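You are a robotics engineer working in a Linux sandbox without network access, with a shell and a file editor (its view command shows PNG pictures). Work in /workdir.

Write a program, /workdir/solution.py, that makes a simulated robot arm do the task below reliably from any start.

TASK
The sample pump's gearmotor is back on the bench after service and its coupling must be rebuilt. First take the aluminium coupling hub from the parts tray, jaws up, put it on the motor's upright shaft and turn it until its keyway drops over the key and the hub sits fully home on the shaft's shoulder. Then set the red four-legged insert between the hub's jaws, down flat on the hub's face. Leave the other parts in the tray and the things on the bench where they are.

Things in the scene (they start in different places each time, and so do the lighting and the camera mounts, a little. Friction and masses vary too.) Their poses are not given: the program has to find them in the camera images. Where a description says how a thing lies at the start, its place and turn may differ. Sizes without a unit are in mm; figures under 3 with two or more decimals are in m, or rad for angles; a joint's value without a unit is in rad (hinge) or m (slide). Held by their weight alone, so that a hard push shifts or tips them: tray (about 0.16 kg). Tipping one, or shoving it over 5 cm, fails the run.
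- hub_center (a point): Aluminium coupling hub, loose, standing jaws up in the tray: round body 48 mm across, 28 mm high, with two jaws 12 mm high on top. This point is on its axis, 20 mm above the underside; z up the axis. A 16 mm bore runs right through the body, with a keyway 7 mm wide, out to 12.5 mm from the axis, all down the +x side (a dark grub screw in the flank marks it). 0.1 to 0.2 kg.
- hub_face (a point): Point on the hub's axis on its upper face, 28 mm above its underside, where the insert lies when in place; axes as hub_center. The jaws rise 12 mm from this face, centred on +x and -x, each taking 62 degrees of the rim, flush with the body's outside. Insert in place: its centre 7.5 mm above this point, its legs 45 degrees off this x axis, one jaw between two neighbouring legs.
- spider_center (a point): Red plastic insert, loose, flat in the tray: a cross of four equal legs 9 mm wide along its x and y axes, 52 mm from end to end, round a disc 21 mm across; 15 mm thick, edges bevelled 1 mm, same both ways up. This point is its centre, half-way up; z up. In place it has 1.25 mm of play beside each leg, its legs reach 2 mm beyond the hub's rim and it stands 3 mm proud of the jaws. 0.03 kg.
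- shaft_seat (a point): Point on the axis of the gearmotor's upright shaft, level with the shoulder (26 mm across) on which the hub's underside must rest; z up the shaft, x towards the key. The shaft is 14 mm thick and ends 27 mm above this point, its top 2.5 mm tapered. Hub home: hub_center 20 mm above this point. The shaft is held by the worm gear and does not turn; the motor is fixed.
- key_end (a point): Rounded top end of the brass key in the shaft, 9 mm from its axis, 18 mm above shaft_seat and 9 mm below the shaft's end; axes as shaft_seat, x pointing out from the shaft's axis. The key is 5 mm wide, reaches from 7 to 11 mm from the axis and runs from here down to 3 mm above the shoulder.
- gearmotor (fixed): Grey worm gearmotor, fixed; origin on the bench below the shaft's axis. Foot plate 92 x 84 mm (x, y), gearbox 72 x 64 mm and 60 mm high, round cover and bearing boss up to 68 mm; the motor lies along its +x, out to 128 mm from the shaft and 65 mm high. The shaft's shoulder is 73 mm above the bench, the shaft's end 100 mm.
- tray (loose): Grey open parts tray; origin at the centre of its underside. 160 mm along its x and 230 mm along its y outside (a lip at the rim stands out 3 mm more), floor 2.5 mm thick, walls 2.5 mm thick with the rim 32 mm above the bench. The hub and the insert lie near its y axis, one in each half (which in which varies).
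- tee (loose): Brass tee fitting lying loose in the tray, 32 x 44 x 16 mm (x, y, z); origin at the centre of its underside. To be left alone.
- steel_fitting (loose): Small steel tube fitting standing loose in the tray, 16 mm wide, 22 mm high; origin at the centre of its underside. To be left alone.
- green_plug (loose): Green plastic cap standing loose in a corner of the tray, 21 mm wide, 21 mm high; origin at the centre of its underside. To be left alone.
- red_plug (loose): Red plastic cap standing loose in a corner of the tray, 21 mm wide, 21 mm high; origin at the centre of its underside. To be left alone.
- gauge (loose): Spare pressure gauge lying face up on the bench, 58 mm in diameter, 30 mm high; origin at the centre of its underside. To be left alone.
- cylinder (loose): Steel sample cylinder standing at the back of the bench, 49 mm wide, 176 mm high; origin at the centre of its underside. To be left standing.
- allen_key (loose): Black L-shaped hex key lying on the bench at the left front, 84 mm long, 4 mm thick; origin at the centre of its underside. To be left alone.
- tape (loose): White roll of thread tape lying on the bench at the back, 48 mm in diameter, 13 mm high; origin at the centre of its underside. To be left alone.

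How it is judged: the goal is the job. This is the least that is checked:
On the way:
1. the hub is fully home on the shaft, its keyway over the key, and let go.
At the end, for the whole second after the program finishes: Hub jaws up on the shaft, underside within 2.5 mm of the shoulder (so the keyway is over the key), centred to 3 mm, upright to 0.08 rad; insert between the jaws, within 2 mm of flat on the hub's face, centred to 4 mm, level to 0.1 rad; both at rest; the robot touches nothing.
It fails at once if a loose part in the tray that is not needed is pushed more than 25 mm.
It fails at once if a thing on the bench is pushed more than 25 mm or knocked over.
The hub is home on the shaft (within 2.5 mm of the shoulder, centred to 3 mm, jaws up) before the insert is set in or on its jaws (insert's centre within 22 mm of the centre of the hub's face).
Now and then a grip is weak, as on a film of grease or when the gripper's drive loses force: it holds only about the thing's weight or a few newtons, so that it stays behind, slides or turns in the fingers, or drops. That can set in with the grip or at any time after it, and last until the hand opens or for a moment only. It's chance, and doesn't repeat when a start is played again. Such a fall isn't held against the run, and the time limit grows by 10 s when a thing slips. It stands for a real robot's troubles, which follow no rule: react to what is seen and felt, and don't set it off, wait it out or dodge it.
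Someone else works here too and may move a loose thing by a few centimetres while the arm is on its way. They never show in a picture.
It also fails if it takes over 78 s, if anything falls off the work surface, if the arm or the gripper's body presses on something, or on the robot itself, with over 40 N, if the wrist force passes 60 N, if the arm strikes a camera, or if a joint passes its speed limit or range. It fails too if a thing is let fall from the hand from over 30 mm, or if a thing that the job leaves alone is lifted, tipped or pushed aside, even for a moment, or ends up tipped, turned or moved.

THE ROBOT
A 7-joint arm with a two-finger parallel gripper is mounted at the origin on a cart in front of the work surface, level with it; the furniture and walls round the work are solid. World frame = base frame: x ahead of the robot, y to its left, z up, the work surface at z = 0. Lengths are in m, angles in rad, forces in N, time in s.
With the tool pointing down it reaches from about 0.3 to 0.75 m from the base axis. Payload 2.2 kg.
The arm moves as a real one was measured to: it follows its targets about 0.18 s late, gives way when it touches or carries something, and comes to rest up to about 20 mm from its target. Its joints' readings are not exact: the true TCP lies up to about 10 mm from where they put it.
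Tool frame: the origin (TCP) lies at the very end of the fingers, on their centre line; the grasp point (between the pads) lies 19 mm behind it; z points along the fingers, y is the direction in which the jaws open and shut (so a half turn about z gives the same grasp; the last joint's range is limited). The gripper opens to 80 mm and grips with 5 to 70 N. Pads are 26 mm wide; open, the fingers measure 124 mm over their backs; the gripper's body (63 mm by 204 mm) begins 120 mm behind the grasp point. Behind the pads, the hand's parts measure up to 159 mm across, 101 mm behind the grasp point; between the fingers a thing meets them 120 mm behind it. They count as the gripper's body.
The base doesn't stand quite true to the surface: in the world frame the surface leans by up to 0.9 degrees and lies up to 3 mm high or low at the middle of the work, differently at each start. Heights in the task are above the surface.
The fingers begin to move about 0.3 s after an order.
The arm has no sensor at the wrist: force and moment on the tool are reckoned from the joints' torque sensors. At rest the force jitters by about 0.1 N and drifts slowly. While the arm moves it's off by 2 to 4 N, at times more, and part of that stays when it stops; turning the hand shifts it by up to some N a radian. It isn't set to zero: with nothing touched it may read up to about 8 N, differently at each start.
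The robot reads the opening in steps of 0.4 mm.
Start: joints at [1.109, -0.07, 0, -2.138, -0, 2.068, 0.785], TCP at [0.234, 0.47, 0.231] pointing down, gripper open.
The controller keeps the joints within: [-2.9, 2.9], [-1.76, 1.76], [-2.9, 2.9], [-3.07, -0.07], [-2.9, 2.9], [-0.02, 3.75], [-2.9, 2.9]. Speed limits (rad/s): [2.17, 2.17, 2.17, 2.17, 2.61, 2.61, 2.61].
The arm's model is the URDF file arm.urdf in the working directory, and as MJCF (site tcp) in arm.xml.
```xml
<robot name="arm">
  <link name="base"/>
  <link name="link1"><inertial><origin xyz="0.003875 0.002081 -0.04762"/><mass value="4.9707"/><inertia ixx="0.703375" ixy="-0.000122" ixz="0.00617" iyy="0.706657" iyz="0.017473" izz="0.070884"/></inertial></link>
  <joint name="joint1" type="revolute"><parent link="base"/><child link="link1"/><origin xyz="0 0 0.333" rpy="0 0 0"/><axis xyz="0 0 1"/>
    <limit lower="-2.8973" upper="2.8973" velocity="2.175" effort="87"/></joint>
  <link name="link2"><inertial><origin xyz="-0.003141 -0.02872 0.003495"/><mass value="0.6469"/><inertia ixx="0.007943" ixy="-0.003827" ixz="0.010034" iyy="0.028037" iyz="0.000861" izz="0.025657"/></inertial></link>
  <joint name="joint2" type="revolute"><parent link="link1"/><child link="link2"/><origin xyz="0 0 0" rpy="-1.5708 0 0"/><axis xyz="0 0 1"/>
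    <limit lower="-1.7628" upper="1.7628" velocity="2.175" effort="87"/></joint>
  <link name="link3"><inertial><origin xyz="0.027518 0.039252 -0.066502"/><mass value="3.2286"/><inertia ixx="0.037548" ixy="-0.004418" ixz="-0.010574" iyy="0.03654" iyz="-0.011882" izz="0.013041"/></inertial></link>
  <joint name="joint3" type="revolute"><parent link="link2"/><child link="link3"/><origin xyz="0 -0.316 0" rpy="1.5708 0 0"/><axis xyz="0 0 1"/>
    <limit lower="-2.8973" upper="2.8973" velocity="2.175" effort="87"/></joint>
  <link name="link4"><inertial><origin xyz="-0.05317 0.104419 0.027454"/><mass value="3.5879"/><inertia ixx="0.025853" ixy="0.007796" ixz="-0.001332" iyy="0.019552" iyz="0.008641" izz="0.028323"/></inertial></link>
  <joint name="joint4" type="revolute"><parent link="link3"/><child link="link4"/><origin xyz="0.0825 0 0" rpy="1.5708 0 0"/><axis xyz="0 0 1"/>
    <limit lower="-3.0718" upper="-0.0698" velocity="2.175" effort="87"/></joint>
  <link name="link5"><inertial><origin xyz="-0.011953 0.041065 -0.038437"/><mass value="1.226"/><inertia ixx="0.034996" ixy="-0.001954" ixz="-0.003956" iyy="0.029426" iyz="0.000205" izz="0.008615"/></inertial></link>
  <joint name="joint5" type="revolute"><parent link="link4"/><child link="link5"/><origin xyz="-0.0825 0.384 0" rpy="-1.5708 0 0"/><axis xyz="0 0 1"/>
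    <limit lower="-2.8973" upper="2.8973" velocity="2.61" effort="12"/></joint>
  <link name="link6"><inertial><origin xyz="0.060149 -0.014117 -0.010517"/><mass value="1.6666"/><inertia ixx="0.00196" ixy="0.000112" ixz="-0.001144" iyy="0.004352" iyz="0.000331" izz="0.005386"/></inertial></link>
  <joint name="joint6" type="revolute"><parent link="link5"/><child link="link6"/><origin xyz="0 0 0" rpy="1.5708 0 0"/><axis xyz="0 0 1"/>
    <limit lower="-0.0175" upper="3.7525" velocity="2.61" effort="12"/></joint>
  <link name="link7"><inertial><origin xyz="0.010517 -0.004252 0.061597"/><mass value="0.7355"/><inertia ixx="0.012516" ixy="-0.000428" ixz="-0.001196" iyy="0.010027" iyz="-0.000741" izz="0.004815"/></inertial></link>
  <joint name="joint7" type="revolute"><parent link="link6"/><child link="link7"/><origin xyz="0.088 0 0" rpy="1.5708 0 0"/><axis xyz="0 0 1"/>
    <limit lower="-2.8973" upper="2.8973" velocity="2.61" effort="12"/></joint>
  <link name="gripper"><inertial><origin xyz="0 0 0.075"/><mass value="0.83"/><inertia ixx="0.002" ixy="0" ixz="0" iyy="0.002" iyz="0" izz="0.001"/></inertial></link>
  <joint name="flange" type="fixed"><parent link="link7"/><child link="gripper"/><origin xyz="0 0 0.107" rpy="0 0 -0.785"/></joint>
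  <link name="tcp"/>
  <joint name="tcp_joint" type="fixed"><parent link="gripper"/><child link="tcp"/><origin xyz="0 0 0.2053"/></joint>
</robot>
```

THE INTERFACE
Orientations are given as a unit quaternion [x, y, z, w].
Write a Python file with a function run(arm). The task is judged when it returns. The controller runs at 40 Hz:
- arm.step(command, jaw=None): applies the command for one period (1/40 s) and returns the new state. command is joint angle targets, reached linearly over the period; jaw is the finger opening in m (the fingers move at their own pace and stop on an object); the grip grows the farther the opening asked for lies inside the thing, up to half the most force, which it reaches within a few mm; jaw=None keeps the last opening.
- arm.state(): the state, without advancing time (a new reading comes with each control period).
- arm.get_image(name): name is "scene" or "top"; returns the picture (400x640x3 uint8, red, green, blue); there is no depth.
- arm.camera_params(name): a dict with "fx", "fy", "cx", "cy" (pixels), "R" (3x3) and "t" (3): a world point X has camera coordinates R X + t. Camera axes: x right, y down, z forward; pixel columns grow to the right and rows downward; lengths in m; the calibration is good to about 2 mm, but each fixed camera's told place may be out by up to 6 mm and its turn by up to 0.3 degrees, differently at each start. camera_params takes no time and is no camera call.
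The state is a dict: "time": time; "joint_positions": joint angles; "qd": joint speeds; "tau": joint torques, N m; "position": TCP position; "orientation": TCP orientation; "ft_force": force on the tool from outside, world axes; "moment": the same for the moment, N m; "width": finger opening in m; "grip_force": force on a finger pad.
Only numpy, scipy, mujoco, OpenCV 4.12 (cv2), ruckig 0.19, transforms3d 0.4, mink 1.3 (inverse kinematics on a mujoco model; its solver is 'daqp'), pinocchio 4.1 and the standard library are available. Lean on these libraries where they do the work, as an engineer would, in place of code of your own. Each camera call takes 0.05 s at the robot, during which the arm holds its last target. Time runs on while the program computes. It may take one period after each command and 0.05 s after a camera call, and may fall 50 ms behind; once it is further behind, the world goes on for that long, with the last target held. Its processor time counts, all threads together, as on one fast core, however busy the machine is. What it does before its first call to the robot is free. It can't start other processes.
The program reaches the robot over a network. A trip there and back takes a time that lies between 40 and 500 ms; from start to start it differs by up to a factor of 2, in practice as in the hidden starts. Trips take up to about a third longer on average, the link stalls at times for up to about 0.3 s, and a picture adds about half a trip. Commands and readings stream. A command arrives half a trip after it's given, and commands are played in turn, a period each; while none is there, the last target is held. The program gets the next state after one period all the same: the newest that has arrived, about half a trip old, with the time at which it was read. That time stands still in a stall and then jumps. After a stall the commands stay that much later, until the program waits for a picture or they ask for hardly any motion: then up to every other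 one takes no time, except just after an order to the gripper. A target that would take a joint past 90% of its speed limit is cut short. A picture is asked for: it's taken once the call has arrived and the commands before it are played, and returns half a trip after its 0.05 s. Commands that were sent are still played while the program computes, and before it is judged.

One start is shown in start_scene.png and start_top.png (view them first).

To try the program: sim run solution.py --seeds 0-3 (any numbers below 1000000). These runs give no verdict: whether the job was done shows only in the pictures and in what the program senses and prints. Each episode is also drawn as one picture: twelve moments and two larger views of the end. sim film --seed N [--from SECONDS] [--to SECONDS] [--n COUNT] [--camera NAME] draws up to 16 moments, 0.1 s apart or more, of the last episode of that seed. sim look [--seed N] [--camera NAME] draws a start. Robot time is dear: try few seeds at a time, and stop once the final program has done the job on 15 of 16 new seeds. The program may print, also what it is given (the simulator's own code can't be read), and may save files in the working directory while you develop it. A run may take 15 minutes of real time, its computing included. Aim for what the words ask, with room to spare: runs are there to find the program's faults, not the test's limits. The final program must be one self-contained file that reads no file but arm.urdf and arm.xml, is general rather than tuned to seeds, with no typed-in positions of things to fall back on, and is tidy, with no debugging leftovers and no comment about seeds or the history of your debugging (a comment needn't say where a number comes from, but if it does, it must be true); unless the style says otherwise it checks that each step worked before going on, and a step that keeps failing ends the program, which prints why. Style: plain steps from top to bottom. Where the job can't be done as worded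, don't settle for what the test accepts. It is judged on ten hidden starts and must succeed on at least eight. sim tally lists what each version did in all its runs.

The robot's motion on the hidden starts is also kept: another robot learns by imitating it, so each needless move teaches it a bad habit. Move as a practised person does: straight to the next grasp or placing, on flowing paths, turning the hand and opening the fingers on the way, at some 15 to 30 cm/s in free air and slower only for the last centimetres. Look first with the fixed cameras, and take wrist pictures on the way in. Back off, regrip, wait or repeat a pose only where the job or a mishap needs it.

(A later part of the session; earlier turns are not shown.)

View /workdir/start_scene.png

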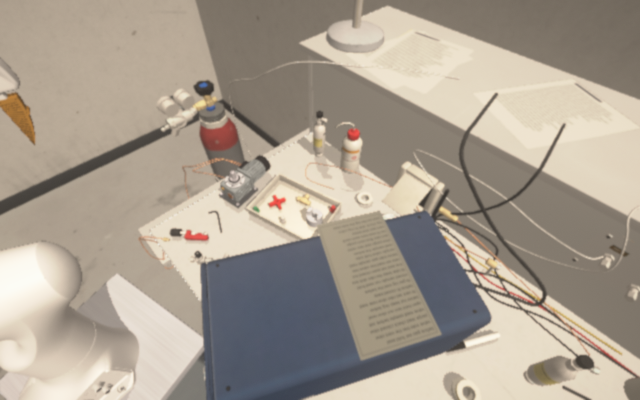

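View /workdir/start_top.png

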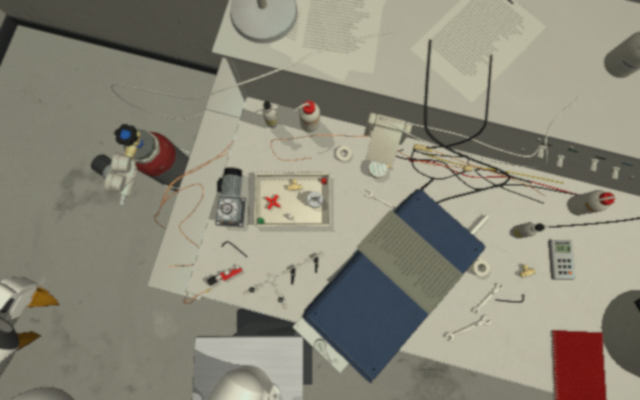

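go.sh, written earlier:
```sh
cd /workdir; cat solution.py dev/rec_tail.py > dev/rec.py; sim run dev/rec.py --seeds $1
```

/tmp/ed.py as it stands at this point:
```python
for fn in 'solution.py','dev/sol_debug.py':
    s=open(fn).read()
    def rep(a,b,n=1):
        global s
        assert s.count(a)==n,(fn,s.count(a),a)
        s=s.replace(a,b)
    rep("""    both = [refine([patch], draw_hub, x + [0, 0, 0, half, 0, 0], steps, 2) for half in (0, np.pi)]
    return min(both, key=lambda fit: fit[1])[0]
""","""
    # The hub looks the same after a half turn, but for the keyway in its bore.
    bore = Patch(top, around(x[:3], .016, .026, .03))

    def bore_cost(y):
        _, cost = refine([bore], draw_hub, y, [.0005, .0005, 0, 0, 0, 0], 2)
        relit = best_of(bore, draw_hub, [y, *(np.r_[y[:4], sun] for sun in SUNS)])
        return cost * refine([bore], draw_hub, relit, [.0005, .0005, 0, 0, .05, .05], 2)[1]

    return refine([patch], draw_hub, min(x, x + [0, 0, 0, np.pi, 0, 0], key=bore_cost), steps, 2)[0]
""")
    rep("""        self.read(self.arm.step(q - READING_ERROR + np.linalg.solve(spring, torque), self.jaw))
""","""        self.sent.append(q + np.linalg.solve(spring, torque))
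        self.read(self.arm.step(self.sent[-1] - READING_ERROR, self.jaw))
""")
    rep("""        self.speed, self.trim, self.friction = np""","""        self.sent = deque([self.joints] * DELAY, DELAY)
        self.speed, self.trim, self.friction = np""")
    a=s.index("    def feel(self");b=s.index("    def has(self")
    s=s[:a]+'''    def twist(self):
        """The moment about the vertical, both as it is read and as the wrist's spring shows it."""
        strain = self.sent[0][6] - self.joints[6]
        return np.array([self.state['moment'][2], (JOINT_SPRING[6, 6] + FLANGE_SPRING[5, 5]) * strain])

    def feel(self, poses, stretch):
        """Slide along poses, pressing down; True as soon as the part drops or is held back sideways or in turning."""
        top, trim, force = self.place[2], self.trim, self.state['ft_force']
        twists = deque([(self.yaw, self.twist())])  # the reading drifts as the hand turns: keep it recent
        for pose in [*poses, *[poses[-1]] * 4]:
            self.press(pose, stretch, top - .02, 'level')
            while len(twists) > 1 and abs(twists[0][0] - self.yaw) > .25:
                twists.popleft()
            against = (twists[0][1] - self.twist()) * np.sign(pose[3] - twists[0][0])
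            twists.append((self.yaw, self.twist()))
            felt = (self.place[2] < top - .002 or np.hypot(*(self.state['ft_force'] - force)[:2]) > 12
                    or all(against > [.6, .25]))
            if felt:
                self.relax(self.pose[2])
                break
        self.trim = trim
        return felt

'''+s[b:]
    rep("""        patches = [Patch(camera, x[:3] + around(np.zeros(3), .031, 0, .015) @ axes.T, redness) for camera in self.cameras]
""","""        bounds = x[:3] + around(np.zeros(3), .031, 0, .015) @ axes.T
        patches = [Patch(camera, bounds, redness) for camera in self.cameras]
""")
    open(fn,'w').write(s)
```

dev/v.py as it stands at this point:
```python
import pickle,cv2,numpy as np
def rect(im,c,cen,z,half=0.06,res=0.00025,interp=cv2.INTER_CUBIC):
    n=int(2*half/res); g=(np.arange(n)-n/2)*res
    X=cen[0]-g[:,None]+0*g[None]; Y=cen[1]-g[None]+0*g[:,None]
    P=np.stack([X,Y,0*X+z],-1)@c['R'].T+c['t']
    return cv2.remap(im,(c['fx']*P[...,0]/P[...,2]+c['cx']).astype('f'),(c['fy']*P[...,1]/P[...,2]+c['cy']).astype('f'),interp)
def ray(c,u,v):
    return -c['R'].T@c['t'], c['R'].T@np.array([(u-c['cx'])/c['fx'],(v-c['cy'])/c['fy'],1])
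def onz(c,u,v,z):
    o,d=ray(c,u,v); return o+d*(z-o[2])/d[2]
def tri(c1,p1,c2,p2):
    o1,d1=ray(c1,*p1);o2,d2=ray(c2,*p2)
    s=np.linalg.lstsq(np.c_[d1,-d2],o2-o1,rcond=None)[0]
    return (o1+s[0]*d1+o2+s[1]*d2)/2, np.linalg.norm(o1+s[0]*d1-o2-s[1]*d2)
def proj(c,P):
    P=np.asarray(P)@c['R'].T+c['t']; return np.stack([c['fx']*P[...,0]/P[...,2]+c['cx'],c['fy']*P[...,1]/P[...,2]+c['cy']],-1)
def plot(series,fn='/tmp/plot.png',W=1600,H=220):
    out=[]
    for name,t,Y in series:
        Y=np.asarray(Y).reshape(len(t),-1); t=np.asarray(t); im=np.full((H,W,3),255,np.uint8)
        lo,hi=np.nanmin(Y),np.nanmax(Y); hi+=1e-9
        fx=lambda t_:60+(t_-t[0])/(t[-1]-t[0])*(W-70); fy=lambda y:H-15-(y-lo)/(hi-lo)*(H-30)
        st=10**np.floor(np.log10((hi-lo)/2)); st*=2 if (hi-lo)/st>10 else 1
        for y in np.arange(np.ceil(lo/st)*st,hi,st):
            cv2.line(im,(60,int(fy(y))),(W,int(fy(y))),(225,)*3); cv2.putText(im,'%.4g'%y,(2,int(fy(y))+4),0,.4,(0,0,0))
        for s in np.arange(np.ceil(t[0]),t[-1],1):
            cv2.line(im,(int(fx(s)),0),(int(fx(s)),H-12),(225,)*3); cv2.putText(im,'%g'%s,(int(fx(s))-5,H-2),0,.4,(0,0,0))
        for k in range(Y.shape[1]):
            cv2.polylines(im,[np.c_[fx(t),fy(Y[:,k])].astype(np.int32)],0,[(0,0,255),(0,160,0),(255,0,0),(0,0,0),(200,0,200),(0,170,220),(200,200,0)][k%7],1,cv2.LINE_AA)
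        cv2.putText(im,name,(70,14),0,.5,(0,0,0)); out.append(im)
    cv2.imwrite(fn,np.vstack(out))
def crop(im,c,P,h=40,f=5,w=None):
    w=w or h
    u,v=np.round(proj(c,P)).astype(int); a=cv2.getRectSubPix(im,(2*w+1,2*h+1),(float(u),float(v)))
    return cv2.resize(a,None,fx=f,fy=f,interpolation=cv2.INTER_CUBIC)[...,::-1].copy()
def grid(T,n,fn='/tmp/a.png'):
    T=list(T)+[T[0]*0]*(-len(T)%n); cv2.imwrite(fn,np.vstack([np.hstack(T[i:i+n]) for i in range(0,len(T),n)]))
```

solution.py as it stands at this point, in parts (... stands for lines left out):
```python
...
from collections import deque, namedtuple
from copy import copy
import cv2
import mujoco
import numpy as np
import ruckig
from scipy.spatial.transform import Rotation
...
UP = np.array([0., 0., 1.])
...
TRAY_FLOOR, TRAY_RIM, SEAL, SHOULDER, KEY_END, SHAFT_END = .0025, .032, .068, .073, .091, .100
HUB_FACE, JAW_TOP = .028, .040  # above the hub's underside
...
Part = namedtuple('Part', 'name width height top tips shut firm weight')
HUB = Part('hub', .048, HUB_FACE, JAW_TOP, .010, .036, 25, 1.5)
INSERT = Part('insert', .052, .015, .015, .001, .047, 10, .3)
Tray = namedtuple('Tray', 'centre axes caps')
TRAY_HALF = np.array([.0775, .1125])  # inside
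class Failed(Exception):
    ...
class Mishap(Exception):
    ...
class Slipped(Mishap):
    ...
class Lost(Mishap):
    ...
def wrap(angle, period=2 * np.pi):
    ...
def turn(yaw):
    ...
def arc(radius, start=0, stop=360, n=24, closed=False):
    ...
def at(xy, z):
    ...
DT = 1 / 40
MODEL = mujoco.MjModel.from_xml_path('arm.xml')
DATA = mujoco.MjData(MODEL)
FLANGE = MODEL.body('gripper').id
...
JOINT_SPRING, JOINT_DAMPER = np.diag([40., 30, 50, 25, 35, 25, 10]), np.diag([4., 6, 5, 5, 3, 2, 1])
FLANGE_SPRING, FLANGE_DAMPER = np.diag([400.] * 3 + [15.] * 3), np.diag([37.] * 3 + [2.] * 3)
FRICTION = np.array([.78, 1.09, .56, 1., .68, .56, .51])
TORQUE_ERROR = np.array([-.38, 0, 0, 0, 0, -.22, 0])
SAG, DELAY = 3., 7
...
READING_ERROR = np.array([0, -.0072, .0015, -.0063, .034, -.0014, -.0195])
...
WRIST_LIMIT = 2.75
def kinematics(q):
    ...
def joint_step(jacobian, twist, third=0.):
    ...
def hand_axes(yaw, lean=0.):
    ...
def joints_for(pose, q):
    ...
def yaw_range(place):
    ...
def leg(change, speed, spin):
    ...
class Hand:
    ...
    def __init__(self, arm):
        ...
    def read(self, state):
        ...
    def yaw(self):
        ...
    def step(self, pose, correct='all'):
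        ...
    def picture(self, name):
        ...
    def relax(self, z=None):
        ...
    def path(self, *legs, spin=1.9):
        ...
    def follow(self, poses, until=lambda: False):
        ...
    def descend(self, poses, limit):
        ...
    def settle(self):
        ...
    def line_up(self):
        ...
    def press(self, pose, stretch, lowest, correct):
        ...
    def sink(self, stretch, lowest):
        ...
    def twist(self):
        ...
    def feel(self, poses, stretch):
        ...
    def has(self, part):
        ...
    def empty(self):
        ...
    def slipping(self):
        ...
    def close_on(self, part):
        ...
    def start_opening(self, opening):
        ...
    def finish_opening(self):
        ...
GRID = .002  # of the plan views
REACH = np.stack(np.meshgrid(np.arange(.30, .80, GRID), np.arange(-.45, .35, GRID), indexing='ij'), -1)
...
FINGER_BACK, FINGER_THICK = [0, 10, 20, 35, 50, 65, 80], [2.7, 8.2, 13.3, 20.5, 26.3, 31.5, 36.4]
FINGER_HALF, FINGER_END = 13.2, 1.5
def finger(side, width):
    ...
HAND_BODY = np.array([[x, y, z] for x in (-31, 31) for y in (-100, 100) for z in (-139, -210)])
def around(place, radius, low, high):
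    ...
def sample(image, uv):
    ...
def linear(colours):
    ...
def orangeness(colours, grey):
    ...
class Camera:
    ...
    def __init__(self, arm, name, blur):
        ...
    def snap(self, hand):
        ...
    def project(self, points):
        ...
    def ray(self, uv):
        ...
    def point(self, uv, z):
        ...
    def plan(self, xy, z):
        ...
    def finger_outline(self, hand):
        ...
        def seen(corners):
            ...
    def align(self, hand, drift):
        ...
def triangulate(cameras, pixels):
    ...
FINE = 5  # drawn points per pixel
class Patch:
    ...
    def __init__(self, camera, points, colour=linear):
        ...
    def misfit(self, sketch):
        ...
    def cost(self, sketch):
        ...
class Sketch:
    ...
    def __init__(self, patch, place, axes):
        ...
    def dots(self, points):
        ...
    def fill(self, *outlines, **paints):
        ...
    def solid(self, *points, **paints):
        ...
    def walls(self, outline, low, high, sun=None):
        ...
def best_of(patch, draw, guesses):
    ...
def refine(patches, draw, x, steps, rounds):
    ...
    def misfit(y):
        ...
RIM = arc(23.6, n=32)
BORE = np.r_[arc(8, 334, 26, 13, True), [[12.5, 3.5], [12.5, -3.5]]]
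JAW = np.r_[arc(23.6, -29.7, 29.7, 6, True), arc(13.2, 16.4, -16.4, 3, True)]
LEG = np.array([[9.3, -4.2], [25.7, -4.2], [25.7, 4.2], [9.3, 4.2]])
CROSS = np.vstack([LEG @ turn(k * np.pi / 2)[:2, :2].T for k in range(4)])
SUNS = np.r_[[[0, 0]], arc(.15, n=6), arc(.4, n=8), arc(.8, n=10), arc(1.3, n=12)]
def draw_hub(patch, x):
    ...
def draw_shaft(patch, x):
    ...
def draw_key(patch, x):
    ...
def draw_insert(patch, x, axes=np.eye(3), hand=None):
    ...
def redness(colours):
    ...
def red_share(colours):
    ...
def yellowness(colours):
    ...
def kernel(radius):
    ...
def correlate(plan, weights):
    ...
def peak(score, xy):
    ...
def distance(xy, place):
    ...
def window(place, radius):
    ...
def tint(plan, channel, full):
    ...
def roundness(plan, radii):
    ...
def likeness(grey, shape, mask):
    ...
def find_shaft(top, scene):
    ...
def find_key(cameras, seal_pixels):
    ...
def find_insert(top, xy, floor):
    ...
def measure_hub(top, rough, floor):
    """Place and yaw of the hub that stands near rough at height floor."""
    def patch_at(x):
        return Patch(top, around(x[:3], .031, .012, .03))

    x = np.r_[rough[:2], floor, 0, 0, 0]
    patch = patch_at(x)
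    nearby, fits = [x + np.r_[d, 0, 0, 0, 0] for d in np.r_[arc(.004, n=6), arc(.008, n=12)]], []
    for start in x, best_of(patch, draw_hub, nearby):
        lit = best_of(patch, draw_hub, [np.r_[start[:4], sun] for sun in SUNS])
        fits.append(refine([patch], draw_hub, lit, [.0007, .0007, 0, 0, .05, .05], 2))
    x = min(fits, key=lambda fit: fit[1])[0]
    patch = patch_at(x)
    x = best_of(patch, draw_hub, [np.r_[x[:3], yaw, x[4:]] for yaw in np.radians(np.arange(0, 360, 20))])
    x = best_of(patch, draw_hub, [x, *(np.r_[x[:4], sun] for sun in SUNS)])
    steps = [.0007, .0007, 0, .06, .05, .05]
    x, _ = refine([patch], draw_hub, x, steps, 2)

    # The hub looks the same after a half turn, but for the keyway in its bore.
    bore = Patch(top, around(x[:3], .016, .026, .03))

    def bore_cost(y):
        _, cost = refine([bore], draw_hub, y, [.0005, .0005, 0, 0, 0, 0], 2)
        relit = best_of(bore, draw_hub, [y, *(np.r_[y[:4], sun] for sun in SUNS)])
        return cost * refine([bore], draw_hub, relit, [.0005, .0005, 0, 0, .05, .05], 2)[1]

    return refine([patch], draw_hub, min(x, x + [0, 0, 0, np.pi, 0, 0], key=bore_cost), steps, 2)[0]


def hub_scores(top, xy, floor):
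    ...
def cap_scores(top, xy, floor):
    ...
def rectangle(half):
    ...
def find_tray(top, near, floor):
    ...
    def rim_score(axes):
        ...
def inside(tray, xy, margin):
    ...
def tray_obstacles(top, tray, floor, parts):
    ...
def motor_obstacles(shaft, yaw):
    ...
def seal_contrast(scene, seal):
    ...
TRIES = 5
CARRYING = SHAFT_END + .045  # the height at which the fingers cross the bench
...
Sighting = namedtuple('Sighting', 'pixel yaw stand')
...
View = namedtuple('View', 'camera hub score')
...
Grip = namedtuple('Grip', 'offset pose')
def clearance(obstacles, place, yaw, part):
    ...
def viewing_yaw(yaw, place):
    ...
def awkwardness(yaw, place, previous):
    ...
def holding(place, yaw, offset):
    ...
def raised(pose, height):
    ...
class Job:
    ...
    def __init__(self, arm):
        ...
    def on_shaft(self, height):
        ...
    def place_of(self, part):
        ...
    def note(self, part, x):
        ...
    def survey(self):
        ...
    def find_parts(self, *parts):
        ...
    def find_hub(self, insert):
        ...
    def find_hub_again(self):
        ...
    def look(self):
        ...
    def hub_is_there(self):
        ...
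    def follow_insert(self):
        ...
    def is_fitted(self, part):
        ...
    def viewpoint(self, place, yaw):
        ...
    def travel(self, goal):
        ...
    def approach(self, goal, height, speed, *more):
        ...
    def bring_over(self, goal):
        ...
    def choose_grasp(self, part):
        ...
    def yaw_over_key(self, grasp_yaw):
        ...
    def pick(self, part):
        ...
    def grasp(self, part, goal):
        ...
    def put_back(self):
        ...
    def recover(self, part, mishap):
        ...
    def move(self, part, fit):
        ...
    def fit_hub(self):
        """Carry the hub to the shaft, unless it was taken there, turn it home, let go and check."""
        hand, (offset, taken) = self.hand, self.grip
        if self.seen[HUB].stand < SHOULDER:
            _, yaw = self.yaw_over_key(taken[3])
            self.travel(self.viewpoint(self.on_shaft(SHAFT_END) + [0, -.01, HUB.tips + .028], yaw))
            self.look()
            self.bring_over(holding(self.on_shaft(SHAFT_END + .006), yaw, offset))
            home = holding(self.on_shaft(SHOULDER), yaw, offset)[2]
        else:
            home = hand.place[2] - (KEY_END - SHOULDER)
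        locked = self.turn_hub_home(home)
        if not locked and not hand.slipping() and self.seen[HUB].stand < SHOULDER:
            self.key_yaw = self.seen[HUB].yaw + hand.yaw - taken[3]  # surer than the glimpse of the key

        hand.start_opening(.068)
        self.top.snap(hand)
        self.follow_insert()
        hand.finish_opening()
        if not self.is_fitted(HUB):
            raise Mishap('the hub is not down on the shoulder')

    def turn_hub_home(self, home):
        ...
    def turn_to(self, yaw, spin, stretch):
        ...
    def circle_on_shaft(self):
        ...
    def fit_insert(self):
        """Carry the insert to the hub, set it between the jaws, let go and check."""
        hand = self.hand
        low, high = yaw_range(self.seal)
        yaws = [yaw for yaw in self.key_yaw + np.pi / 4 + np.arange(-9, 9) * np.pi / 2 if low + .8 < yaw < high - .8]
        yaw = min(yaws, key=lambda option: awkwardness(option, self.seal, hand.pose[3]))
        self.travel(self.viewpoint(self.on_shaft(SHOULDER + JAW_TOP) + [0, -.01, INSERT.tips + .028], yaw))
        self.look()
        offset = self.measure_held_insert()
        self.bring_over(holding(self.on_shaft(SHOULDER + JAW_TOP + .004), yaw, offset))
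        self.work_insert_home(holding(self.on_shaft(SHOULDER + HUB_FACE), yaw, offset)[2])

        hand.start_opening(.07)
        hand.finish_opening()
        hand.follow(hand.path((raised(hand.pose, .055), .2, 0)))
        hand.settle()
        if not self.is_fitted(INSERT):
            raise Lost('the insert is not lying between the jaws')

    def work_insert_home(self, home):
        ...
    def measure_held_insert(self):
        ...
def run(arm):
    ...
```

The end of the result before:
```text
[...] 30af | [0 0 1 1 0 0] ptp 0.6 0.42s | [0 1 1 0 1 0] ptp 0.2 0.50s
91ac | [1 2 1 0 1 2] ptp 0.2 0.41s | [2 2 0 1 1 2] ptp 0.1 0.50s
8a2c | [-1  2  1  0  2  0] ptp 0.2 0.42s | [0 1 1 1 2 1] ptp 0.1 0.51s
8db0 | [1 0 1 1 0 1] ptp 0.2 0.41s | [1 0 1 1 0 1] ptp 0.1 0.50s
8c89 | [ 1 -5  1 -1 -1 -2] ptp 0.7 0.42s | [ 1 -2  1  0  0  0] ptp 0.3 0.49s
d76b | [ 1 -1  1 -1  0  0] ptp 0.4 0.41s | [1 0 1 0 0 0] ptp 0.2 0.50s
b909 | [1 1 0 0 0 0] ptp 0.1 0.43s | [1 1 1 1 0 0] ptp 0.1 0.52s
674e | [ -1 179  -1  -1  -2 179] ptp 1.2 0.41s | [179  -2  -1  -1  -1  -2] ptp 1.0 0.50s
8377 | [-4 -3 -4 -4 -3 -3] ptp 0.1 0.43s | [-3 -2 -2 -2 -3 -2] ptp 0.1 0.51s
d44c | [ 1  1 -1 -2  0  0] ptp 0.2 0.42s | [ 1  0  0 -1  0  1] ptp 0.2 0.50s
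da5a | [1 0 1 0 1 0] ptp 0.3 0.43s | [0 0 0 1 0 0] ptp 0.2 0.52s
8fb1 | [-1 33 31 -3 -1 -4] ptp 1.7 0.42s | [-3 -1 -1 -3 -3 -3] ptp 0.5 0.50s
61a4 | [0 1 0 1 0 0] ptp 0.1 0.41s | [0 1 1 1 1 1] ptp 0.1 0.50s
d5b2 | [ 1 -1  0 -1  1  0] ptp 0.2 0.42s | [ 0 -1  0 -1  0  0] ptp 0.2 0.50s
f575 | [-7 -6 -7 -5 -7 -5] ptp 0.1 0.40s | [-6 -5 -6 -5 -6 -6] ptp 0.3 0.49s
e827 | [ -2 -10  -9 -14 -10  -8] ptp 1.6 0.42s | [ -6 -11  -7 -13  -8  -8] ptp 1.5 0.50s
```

```bash
cd /workdir && cat > /tmp/ed.py <<'E'
for fn in 'solution.py','dev/sol_debug.py':
    s=open(fn).read()
    def rep(a,b,n=1):
        global s
        assert s.count(a)==n,(fn,s.count(a),a)
        s=s.replace(a,b)
    rep("""    patch = patch_at(x)
    x = best_of(patch, draw_hub, [np.r_[x[:3], yaw, x[4:]] for yaw in np.radians(np.arange(0, 360, 20))])
    x = best_of(patch, draw_hub, [x, *(np.r_[x[:4], sun] for sun in SUNS)])
    steps = [.0007, .0007, 0, .06, .05, .05]
    x, _ = refine([patch], draw_hub, x, steps, 2)
""","""    steps = [.0007, .0007, 0, .06, .05, .05]
    for stride in 20, 30:
        patch = patch_at(x)
        x = best_of(patch, draw_hub, [x + [0, 0, 0, yaw, 0, 0] for yaw in np.radians(np.arange(0, 360, stride))])
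        x = best_of(patch, draw_hub, [x, *(np.r_[x[:4], sun] for sun in SUNS)])
        x, _ = refine([patch], draw_hub, x, steps, 2)
""")
    rep("""            self.key_yaw = self.seen[HUB].yaw + hand.yaw - taken[3]  # surer than the glimpse of the key
""","""            jaws_yaw = self.seen[HUB].yaw + hand.yaw - taken[3]
            self.key_yaw += np.clip(wrap(jaws_yaw - self.key_yaw, np.pi), -.17, .17)
""")
    open(fn,'w').write(s)
E
python /tmp/ed.py; sim run solution.py --seeds 200-203
```

```text
seed 200: ran (24.96 s, 1.08 s of it while the program computed)
  peaks (forces smoothed over 0.04 s; joint_speed as a share of its limit): {'wrist_N': 16.93, 'joint_speed': 0.81}
  printed:
    The hub is home on the shaft.
    The insert lies between the jaws.
seed 201: ran (25.31 s, 1.07 s of it while the program computed)
  peaks (forces smoothed over 0.04 s; joint_speed as a share of its limit): {'wrist_N': 10.86, 'joint_speed': 0.53}
  printed:
    The hub is home on the shaft.
    The insert lies between the jaws.
seed 202: ran (29.83 s, 1.07 s of it while the program computed)
  peaks (forces smoothed over 0.04 s; joint_speed as a share of its limit): {'wrist_N': 12.0, 'joint_speed': 0.36}
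  printed:
    Trying again: the grip on the hub gave way.
    The hub is home on the shaft.
    The insert lies between the jaws.
seed 203: ran (27.9 s, 1.07 s of it while the program computed)
  peaks (forces smoothed over 0.04 s; joint_speed as a share of its limit): {'wrist_N': 10.96, 'joint_speed': 0.82}
  printed:
    The hub is home on the shaft.
    Trying again: the insert is not lying between the jaws.
    The insert lies between the jaws.
seed 200 drawn, picture: /workdir/pics/film_46_200.png
seed 201 drawn, picture: /workdir/pics/film_46_201.png
seed 202 drawn, picture: /workdir/pics/film_46_202.png
seed 203 drawn, picture: /workdir/pics/film_46_203.png
4 run
```

```bash
cd /workdir && cat > dev/ends.py <<'E'
import cv2,sys,glob,os,numpy as np
T=[]
for s in sys.argv[1:]:
    f=max(glob.glob(f'/workdir/pics/film_*_{s}.png'),key=os.path.getmtime);a=cv2.imread(f)[675:]
    sc=a[:,600:].astype(int);r=((sc[...,2]>1.8*sc[...,1]+10)&(sc[...,2]>1.8*sc[...,0]+10)).astype('u1');o=((sc[...,2]>1.15*sc[...,1])&(sc[...,1]>2*sc[...,0]+10));o[260:]=0;o[:,330:]=0
    ys,xs=np.nonzero(cv2.erode(o.astype('u1'),np.ones((5,5))));y,x=ys.max()+18,int(np.median(xs))+8
    z=cv2.resize(a[y-35:y+45,600+x-40:600+x+40],(400,400),interpolation=cv2.INTER_CUBIC);t=cv2.resize(a[150:330,180:380],(444,400),interpolation=cv2.INTER_CUBIC)
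    cv2.putText(z,s,(5,25),0,.8,(0,255,255),2);T.append(np.hstack([z,t]))
T+=[T[0]*0]*(len(T)%2);cv2.imwrite('/tmp/a.png',np.vstack([np.hstack(T[i:i+2]) for i in range(0,len(T),2)]))
E
python dev/ends.py 200 201 202 203; sh dev/go.sh 203 | grep -v ' align '
```

View /tmp/a.png

```text
seed 203: ran (31.41 s, 1.14 s of it while the program computed)
  peaks (forces smoothed over 0.04 s; joint_speed as a share of its limit): {'wrist_N': 10.68, 'joint_speed': 0.82}
  printed:
    0.7 hub score 0.73800874 0.29684907
    1.2 survey [0.6664 0.0115 0.068 ] 355.0 214.35764126814678 [ 0.4865 -0.0353  0.0025] [ 0.5155 -0.1685  0.0025]
    1.2 room 0.01991644193318974 132.51886638179107 0.0
    4.5 seal [0.664  0.0133 0.0673]
    4.5 hub there 0.8057452 0.8057452
    6.5 grip hub [ 0.0008 -0.      0.0105] 0.012656457346610167 -0.0003578764131332776
    10.3 seal [0.6653 0.0145 0.0668]
    12.5 sunk 0.0017898619177028063
    12.5 home 0.0017898619177028063 [-0.0003 -0.0013 -0.0313] False 0.006636067249831848
    12.7 insert [ 0.5144 -0.1658  0.0021] [ 0.5158 -0.1665  0.0021  0.1683]
    13.2 seal contrast 0.014061153
    13.2 room 0.012685731516190044 -80.3545248510212 0.0
    15.4 seal [0.6643 0.0151 0.0677]
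    15.4 insert [ 0.5153 -0.166   0.0021] [ 0.5151 -0.1661  0.0021  0.1706]
    15.4 room 0.0128703690255625 -80.22304790364292 0.0
    17.3 touch 0.002533594103422257 0.0021757176902889794 -0.00030893530048195506
    17.9 grip insert [0.0003 0.     0.0005] 0.005839398087752301 0.0028757176902889795
    18.8 Trying again: the grip on the insert gave way.
    24.2 seal [0.6653 0.0149 0.0686]
    24.2 held 0.04752 19.13822192698717 [0.0003 0.     0.0005] [ 0.0013 -0.0006  0.0024] 1.9269984004250567 [array([22.5974]), array([48.4667])]
    26.3 sunk -0.0005469432481049197 [ 0.0003  0.0007 -0.0165]
    27.9 final [0.0048 0.0038 0.    ] 0.005690900901936621 -6.465884045114834 [24.0143]
    27.9 Trying again: the insert is not lying between the jaws.
    30.0 final [-0.0013 -0.0006  0.    ] -0.0012382400052564884 -0.3563606056147468 [66.3277]
    30.0 The hub is home on the shaft and the insert lies between its jaws.
    saved r_2c31_0
seed 203 drawn, picture: /workdir/pics/film_47_203.png
1 run
```

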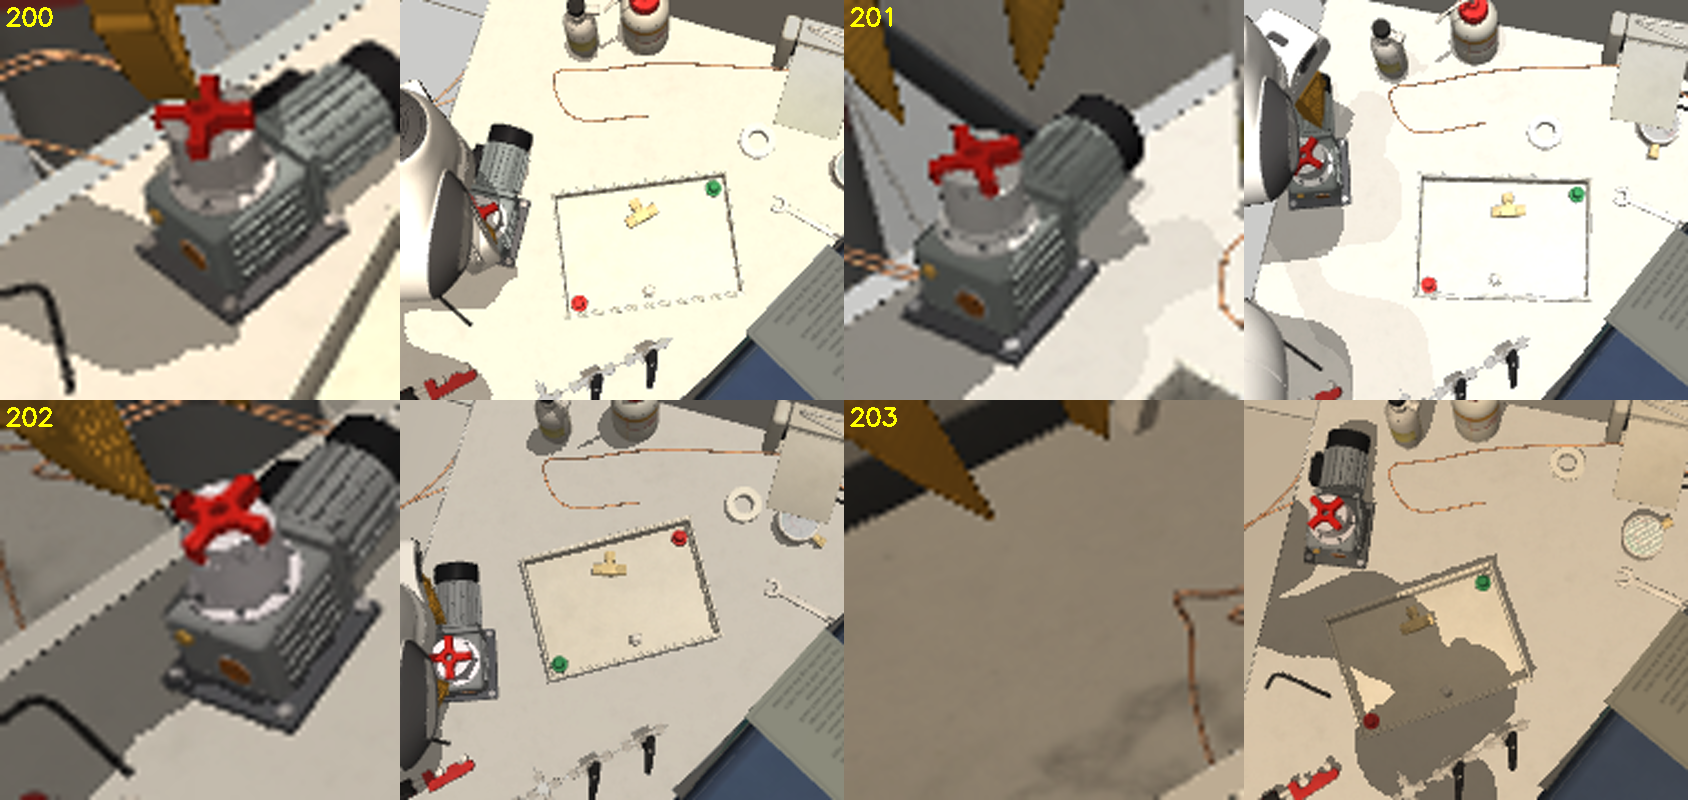

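```bash
cd /workdir/dev && python - <<'E'
from v import *
d=pickle.load(open('../data/r_2c31_0.pkl','rb'));S=[p for p in d['pics'] if p['name']=='scene']
grid([crop(p['im'],d['cam']['scene'],[.665,.014,.115],22,11) for p in S[-3:]],3);print([p['st']['position'] for p in S[-3:]])
E
```

View /tmp/a.png

```text
[array([ 0.66751386, -0.00322264,  0.14131679]), array([0.66699765, 0.00628832, 0.15808841]), array([0.44983182, 0.23536833, 0.18730965])]
```

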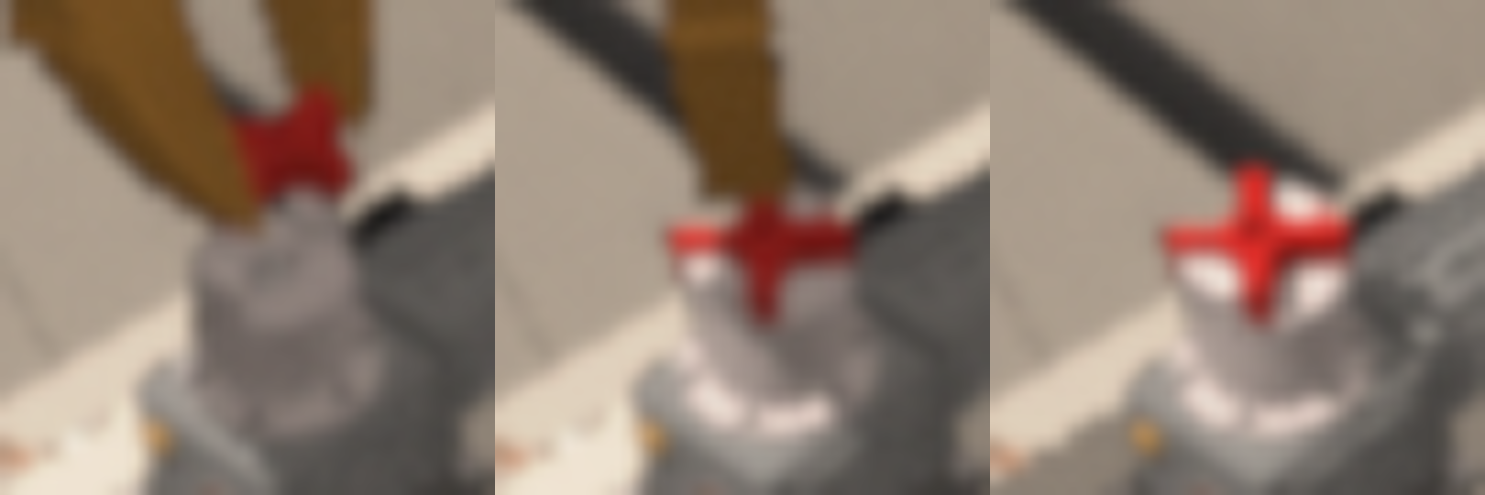

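```bash
cd /workdir && sed -i 's/raised(hand.pose, .055), .2, 0/raised(hand.pose, .085), .22, 0/' solution.py dev/sol_debug.py && sed -n 1,345p solution.py
```

```bash
cd /workdir && sim run solution.py --seeds 300-303 | grep -v drawn; sed -i 's/ys.max()+18/ys.max()+30/' dev/ends.py; python dev/ends.py 300 301 302 303
```

View /tmp/a.png

```text
"""Rebuild the sample pump's coupling: the hub on to the keyed shaft, then the insert between its jaws.

The parts are measured by drawing their shapes and matching the drawings to the pictures. The orange
fingers, seen by both cameras just before each grasp and placing, tie the cameras to the arm's own
readings. The last millimetres are done by touch. Poses are in m and rad, drawn shapes in mm.
"""
from collections import deque, namedtuple
from copy import copy

import cv2
import mujoco
import numpy as np
import ruckig
from scipy.spatial.transform import Rotation

cv2.setNumThreads(1)
UP = np.array([0., 0., 1.])

# Heights above the bench
TRAY_FLOOR, TRAY_RIM, SEAL, SHOULDER, KEY_END, SHAFT_END = .0025, .032, .068, .073, .091, .100
HUB_FACE, JAW_TOP = .028, .040  # above the hub's underside

# height, top, tips: how far its upper face, its top and the gripping finger tips are above its underside
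# shut: the opening asked for to grip it; the insert's leaves the soft pads outside the hub's jaws
# firm: the least force of a sound grip
Part = namedtuple('Part', 'name width height top tips shut firm weight')
HUB = Part('hub', .048, HUB_FACE, JAW_TOP, .010, .036, 25, 1.5)
INSERT = Part('insert', .052, .015, .015, .001, .047, 10, .3)

Tray = namedtuple('Tray', 'centre axes caps')
TRAY_HALF = np.array([.0775, .1125])  # inside


class Failed(Exception):
    """A step that cannot be completed."""


class Mishap(Exception):
    """Something went wrong that another try may put right."""


class Slipped(Mishap):
    """The grip on the part gave way."""


class Lost(Mishap):
    """The part is not where it was last seen."""


def wrap(angle, period=2 * np.pi):
    return (angle + period / 2) % period - period / 2


def turn(yaw):
    c, s = np.cos(yaw), np.sin(yaw)
    return np.array([[c, -s, 0], [s, c, 0], [0, 0, 1]])


def arc(radius, start=0, stop=360, n=24, closed=False):
    t = np.radians(np.linspace(start, stop, n, endpoint=closed))
    return radius * np.c_[np.cos(t), np.sin(t)]


def at(xy, z):
    """Points xy lifted to height z."""
    xy = np.asarray(xy, float)
    return np.concatenate([xy, np.full(xy.shape[:-1] + (1,), z)], -1)


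# ---------------------------------------------------------------------------------------- the arm

DT = 1 / 40
MODEL = mujoco.MjModel.from_xml_path('arm.xml')
DATA = mujoco.MjData(MODEL)
FLANGE = MODEL.body('gripper').id

# The arm's response, fitted to logged motion: springs and dampers in the joints and at the flange,
# dry friction, a steady torque error, a sag in N and a delay in periods.
JOINT_SPRING, JOINT_DAMPER = np.diag([40., 30, 50, 25, 35, 25, 10]), np.diag([4., 6, 5, 5, 3, 2, 1])
FLANGE_SPRING, FLANGE_DAMPER = np.diag([400.] * 3 + [15.] * 3), np.diag([37.] * 3 + [2.] * 3)
FRICTION = np.array([.78, 1.09, .56, 1., .68, .56, .51])
TORQUE_ERROR = np.array([-.38, 0, 0, 0, 0, -.22, 0])
SAG, DELAY = 3., 7

# What must be added to the joints' readings and to the TCP's place, fitted to pictures and placings
READING_ERROR = np.array([0, -.0072, .0015, -.0063, .034, -.0014, -.0195])
MODEL.site('tcp').pos += [-.0012, -.0003, 0]
WRIST_LIMIT = 2.75


def kinematics(q):
    """The TCP's place and turn, and Jacobians at the TCP and at the flange."""
    DATA.qpos[:] = q
    mujoco.mj_forward(MODEL, DATA)
    tcp, flange = np.zeros((6, 7)), np.zeros((6, 7))
    mujoco.mj_jacSite(MODEL, DATA, tcp[:3], tcp[3:], 0)
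    mujoco.mj_jacBody(MODEL, DATA, flange[:3], flange[3:], FLANGE)
    return DATA.site_xpos[0].copy(), DATA.site_xmat[0].reshape(3, 3).copy(), tcp, flange


def joint_step(jacobian, twist, third=0.):
    """The joint motion for a small motion of the TCP and of the (redundant) third joint."""
    return np.linalg.solve(np.vstack([jacobian, np.eye(7)[2]]), np.r_[twist, third])


def hand_axes(yaw, lean=0.):
    """The hand pointing down, turned by yaw, its wrist leaning to the left by lean."""
    return Rotation.from_rotvec([-lean, 0, 0]).as_matrix() @ turn(yaw) @ np.diag([1, -1, -1])


def joints_for(pose, q):
    """The joint angles near q for a pose (x, y, z, yaw, lean)."""
    axes = hand_axes(*pose[3:])
    for _ in range(10):
        place, now, jacobian, _ = kinematics(q)
        miss = np.r_[pose[:3] - place, Rotation.from_matrix(axes @ now.T).as_rotvec()]
        q = q + joint_step(jacobian, miss, -q[2])
        if abs(miss).max() < 1e-3:
            break
    return q


def yaw_range(place):
    """The turns of the upright hand that the last joint allows at a place."""
    middle = np.pi / 4 + np.arctan2(place[1], place[0])
    return middle - WRIST_LIMIT, middle + WRIST_LIMIT


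def leg(change, speed, spin):
    """How far along a straight leg of a move the hand is after each period, from 0 to 1."""
    length, angle = np.linalg.norm(change[:3]) + 1e-4, np.hypot(change[3], 3 * change[4]) + 1e-3
    plan, trajectory = ruckig.InputParameter(1), ruckig.Trajectory(1)
    plan.current_position, plan.target_position = [0.], [1.]
    plan.max_velocity = [min(speed / length, spin / angle)]
    plan.max_acceleration = [min(.7 / length, 5 / angle)]
    plan.max_jerk = [min(3.5 / length, 25 / angle)]
    ruckig.Ruckig(1).calculate(plan, trajectory)
    times = np.arange(DT, trajectory.duration + DT, DT)
    return np.array([trajectory.at_time(min(t, trajectory.duration))[0][0] for t in times])


class Hand:
    """Makes the soft, sticky arm follow poses (x, y, z, yaw, lean)."""

    def __init__(self, arm):
        self.arm, self.upward_forces = arm, deque(maxlen=16)
        self.read(arm.state())
        self.pose = np.r_[self.place, np.arctan2(self.axes[1, 0], self.axes[0, 0]), 0.]
        self.past = deque([joints_for(self.pose, self.joints)] * 10, 10)
        self.sent = deque([self.joints] * DELAY, DELAY)
        self.speed, self.trim, self.friction = np.zeros((3, 7))
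        self.jaw, self.part, self.late = .08, None, False

    def read(self, state):
        self.state, self.joints = state, state['joint_positions'] + READING_ERROR
        self.place, self.axes, _, _ = kinematics(self.joints)
        self.upward_forces.append(state['ft_force'][2])

    @property
    def yaw(self):
        return self.pose[3] + wrap(np.arctan2(self.axes[1, 0], self.axes[0, 0]) - self.pose[3])

    def step(self, pose, correct='all'):
        """One period. correct names the errors to be fought: 'all', 'level' (not height) or 'none'."""
        self.pose = np.array(pose, float)
        q = joints_for(self.pose, self.past[-1])
        speed = (q - self.past[-1]) / DT
        self.past.append(q)
        _, _, tcp, flange = kinematics(q)
        spring = JOINT_SPRING + flange.T @ FLANGE_SPRING @ flange
        damper = JOINT_DAMPER + flange.T @ FLANGE_DAMPER @ flange
        inertia = np.zeros(7)
        mujoco.mj_mulM(MODEL, DATA, inertia, np.clip((speed - self.speed) / DT, -6, 6))
        self.speed = speed

        # Being a little early or late along the path is the network's doing, not an error.
        error = self.past[-DELAY] - self.joints
        along = (self.past[1 - DELAY] - self.past[-1 - DELAY]) / (2 * DT)
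        error -= along * np.clip(along @ spring @ error / (along @ spring @ along + 1e-9), -DT, DT)
        if correct == 'level':
            error -= joint_step(tcp, np.r_[UP, 0, 0, 0]) * (tcp[2] @ error)
        pace = np.linalg.norm(tcp[:3] @ (q - self.past[0])) / (9 * DT)
        error = np.clip(error, -.03, .03) / (1 + (pace / .15) ** 2) * (correct != 'none' and not self.late)

        self.trim = np.clip(self.trim + 2 * DT * spring @ error, -3 * FRICTION, 3 * FRICTION)
        self.friction += .6 * (FRICTION * np.tanh(speed / .006 + error / .0015) - self.friction)
        weight = SAG + (self.part.weight if self.part else 0)
        torque = (damper @ speed + inertia + self.friction + self.trim + TORQUE_ERROR
                  + weight * flange[2] + .7 * spring @ error)
        before = self.state['time']
        self.sent.append(q + np.linalg.solve(spring, torque))
        self.read(self.arm.step(self.sent[-1] - READING_ERROR, self.jaw))

        # A stall leaves the commands running late; waiting for a picture clears the backlog.
        self.late |= abs(self.state['time'] - before - DT) > .9 * DT
        calm = pace < .06 and abs(np.diff(self.past, axis=0)).max() < .2 * DT
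        if self.late and self.state['time'] > before and calm:
            self.picture('top')

    def picture(self, name):
        image = self.arm.get_image(name)
        self.read(self.arm.state())
        self.late = False
        self.past.extend([self.past[-1]] * self.past.maxlen)
        return image

    def relax(self, z=None):
        """Take the pose that the hand has as the one it should have, but for the height z if given."""
        self.pose = np.r_[self.place[:2], self.place[2] if z is None else z, self.yaw, self.pose[4]]
        self.past.extend([joints_for(self.pose, self.past[-1])] * self.past.maxlen)
        self.speed = np.zeros(7)

    def path(self, *legs, spin=1.9):
        """Poses along legs (pose, speed, overlap); a leg starts overlap seconds before the last one ends."""
        start, end, spans = self.pose, 0, []
        for pose, speed, overlap in legs:
            change = np.asarray(pose, float) - start
            share = leg(change, speed, spin)
            first = max(end - min(round(overlap / DT), len(share)), 0)
            spans.append((first, share, change))
            start, end = start + change, first + len(share)
        return self.pose + sum(np.outer(np.r_[np.zeros(first), share, np.ones(end - first - len(share))], change)
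                               for first, share, change in spans)

    def follow(self, poses, until=lambda: False):
        """Pass through poses; if until() comes true, brake and return False."""
        for pose in poses:
            stride = pose - self.pose
            self.step(pose)
            if until():
                for share in np.linspace(.9, 0, 8):
                    self.step(self.pose + share * stride)
                return False
        return True

    def descend(self, poses, limit):
        """Pass through poses; if something pushes back with more than limit, stop at once and return False."""
        for pose in poses:
            self.step(pose)
            if self.upward_forces[-1] - np.median(self.upward_forces) > limit:
                self.relax()
                return False
        return True

    def settle(self):
        """Wait until the arm has played the commands on their way and stands still."""
        for n in range(40):
            self.step(self.pose)
            if n >= 3 and not self.late and abs(self.state['qd']).max() < .025:
                break

    def line_up(self):
        """Wait, if need be, until the hand is right above the pose it should have."""
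        for _ in range(30):
            if not self.late and np.linalg.norm(self.place[:2] - self.pose[:2]) < .0015:
                break
            self.step(self.pose)

    def press(self, pose, stretch, lowest, correct):
        """One period of going down at pose, leaning on what is met with the arm's spring stretched."""
        z = min(self.pose[2], max(self.pose[2] - .045 * DT, self.place[2] - stretch, lowest - .005))
        self.step(np.r_[pose[:2], z, pose[3:]], correct)

    def sink(self, stretch, lowest):
        """Go down, giving way sideways and in turning, until the hand stops or reaches the height lowest."""
        heights, free = deque(maxlen=7), self.state['moment'][2]
        for _ in range(160):
            twist = self.state['moment'][2] - free
            give = .15 * DT * (twist - np.clip(twist, -.12, .12))
            self.press(self.pose + [0, 0, 0, give, 0], stretch, lowest, 'none')
            if not self.late and self.pose[2] < max(self.place[2] - .9 * stretch, lowest - .004):
                heights.append(self.place[2])
            if self.place[2] < lowest or (len(heights) == heights.maxlen and np.ptp(heights) < .0002):
                break

    def twist(self):
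        """The moment about the vertical, both as it is read and as the wrist's spring shows it."""
        strain = self.sent[0][6] - self.joints[6]
        return np.array([self.state['moment'][2], (JOINT_SPRING[6, 6] + FLANGE_SPRING[5, 5]) * strain])

    def feel(self, poses, stretch):
        """Slide along poses, pressing down; True as soon as the part drops or is held back sideways or in turning."""
        top, trim, force = self.place[2], self.trim, self.state['ft_force']
        twists = deque([(self.yaw, self.twist())])  # the reading drifts as the hand turns: keep it recent
        for pose in [*poses, *[poses[-1]] * 4]:
            self.press(pose, stretch, top - .02, 'level')
            while len(twists) > 1 and abs(twists[0][0] - self.yaw) > .25:
                twists.popleft()
            against = (twists[0][1] - self.twist()) * np.sign(pose[3] - twists[0][0])
            twists.append((self.yaw, self.twist()))
            felt = (self.place[2] < top - .002 or np.hypot(*(self.state['ft_force'] - force)[:2]) > 12
                    or all(against > [.6, .25]))
            if felt:
                self.relax(self.pose[2])
                break
        self.trim = trim
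        return felt

    def has(self, part):
        """Whether the fingers stand on the part, however weakly."""
        give = min(.002 + self.state['grip_force'] / 3500, .007)  # the most that the pads yield
        return not self.empty() and -.002 < part.width - self.state['width'] < give

    def empty(self):
        return self.state['grip_force'] < .2

    def slipping(self):
        return self.part is not None and self.state['grip_force'] < self.part.firm

    def close_on(self, part):
        """Grip the part; if it is there but the grip is weak, open a little and grip again."""
        for _ in range(3):
            self.jaw = part.shut
            for _ in range(40):
                self.step(self.pose)
                if self.state['grip_force'] > part.firm or self.state['width'] < part.shut + .0006:
                    break
            if not self.has(part):
                break
            if self.state['grip_force'] > part.firm:
                self.part = part
                return
            print(f'Trying again: the grip on the {part.name} is weak.')
            self.start_opening(part.width + .012)
            self.finish_opening()
        raise Lost(f'the fingers got no firm grip on the {part.name}')

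    def start_opening(self, opening):
        """Stop pressing and tell the fingers to open."""
        self.relax()
        self.jaw, self.part = opening, None
        self.step(self.pose, 'none')

    def finish_opening(self):
        for _ in range(60):
            if self.state['width'] > self.jaw - .008:
                break
            self.step(self.pose, 'none')
        self.relax()


# ------------------------------------------------------------------------------------ the cameras

GRID = .002  # of the plan views
REACH = np.stack(np.meshgrid(np.arange(.30, .80, GRID), np.arange(-.45, .35, GRID), indexing='ij'), -1)
```

```text
seed 300: ran (24.59 s, 1.1 s of it while the program computed)
  peaks (forces smoothed over 0.04 s; joint_speed as a share of its limit): {'wrist_N': 13.07, 'joint_speed': 0.36}
  printed:
    The hub is home on the shaft.
    The insert lies between the jaws.
seed 301: ran (23.6 s, 1.07 s of it while the program computed)
  peaks (forces smoothed over 0.04 s; joint_speed as a share of its limit): {'wrist_N': 13.49, 'joint_speed': 0.36}
  printed:
    The hub is home on the shaft.
    The insert lies between the jaws.
seed 302: ran (24.58 s, 1.02 s of it while the program computed)
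  peaks (forces smoothed over 0.04 s; joint_speed as a share of its limit): {'wrist_N': 14.37, 'joint_speed': 0.47}
  printed:
    The hub is home on the shaft.
    The insert lies between the jaws.
seed 303: ran (23.29 s, 0.9 s of it while the program computed)
  peaks (forces smoothed over 0.04 s; joint_speed as a share of its limit): {'wrist_N': 12.28, 'joint_speed': 0.56}
  printed:
    The hub is home on the shaft.
    The insert lies between the jaws.
4 run
```

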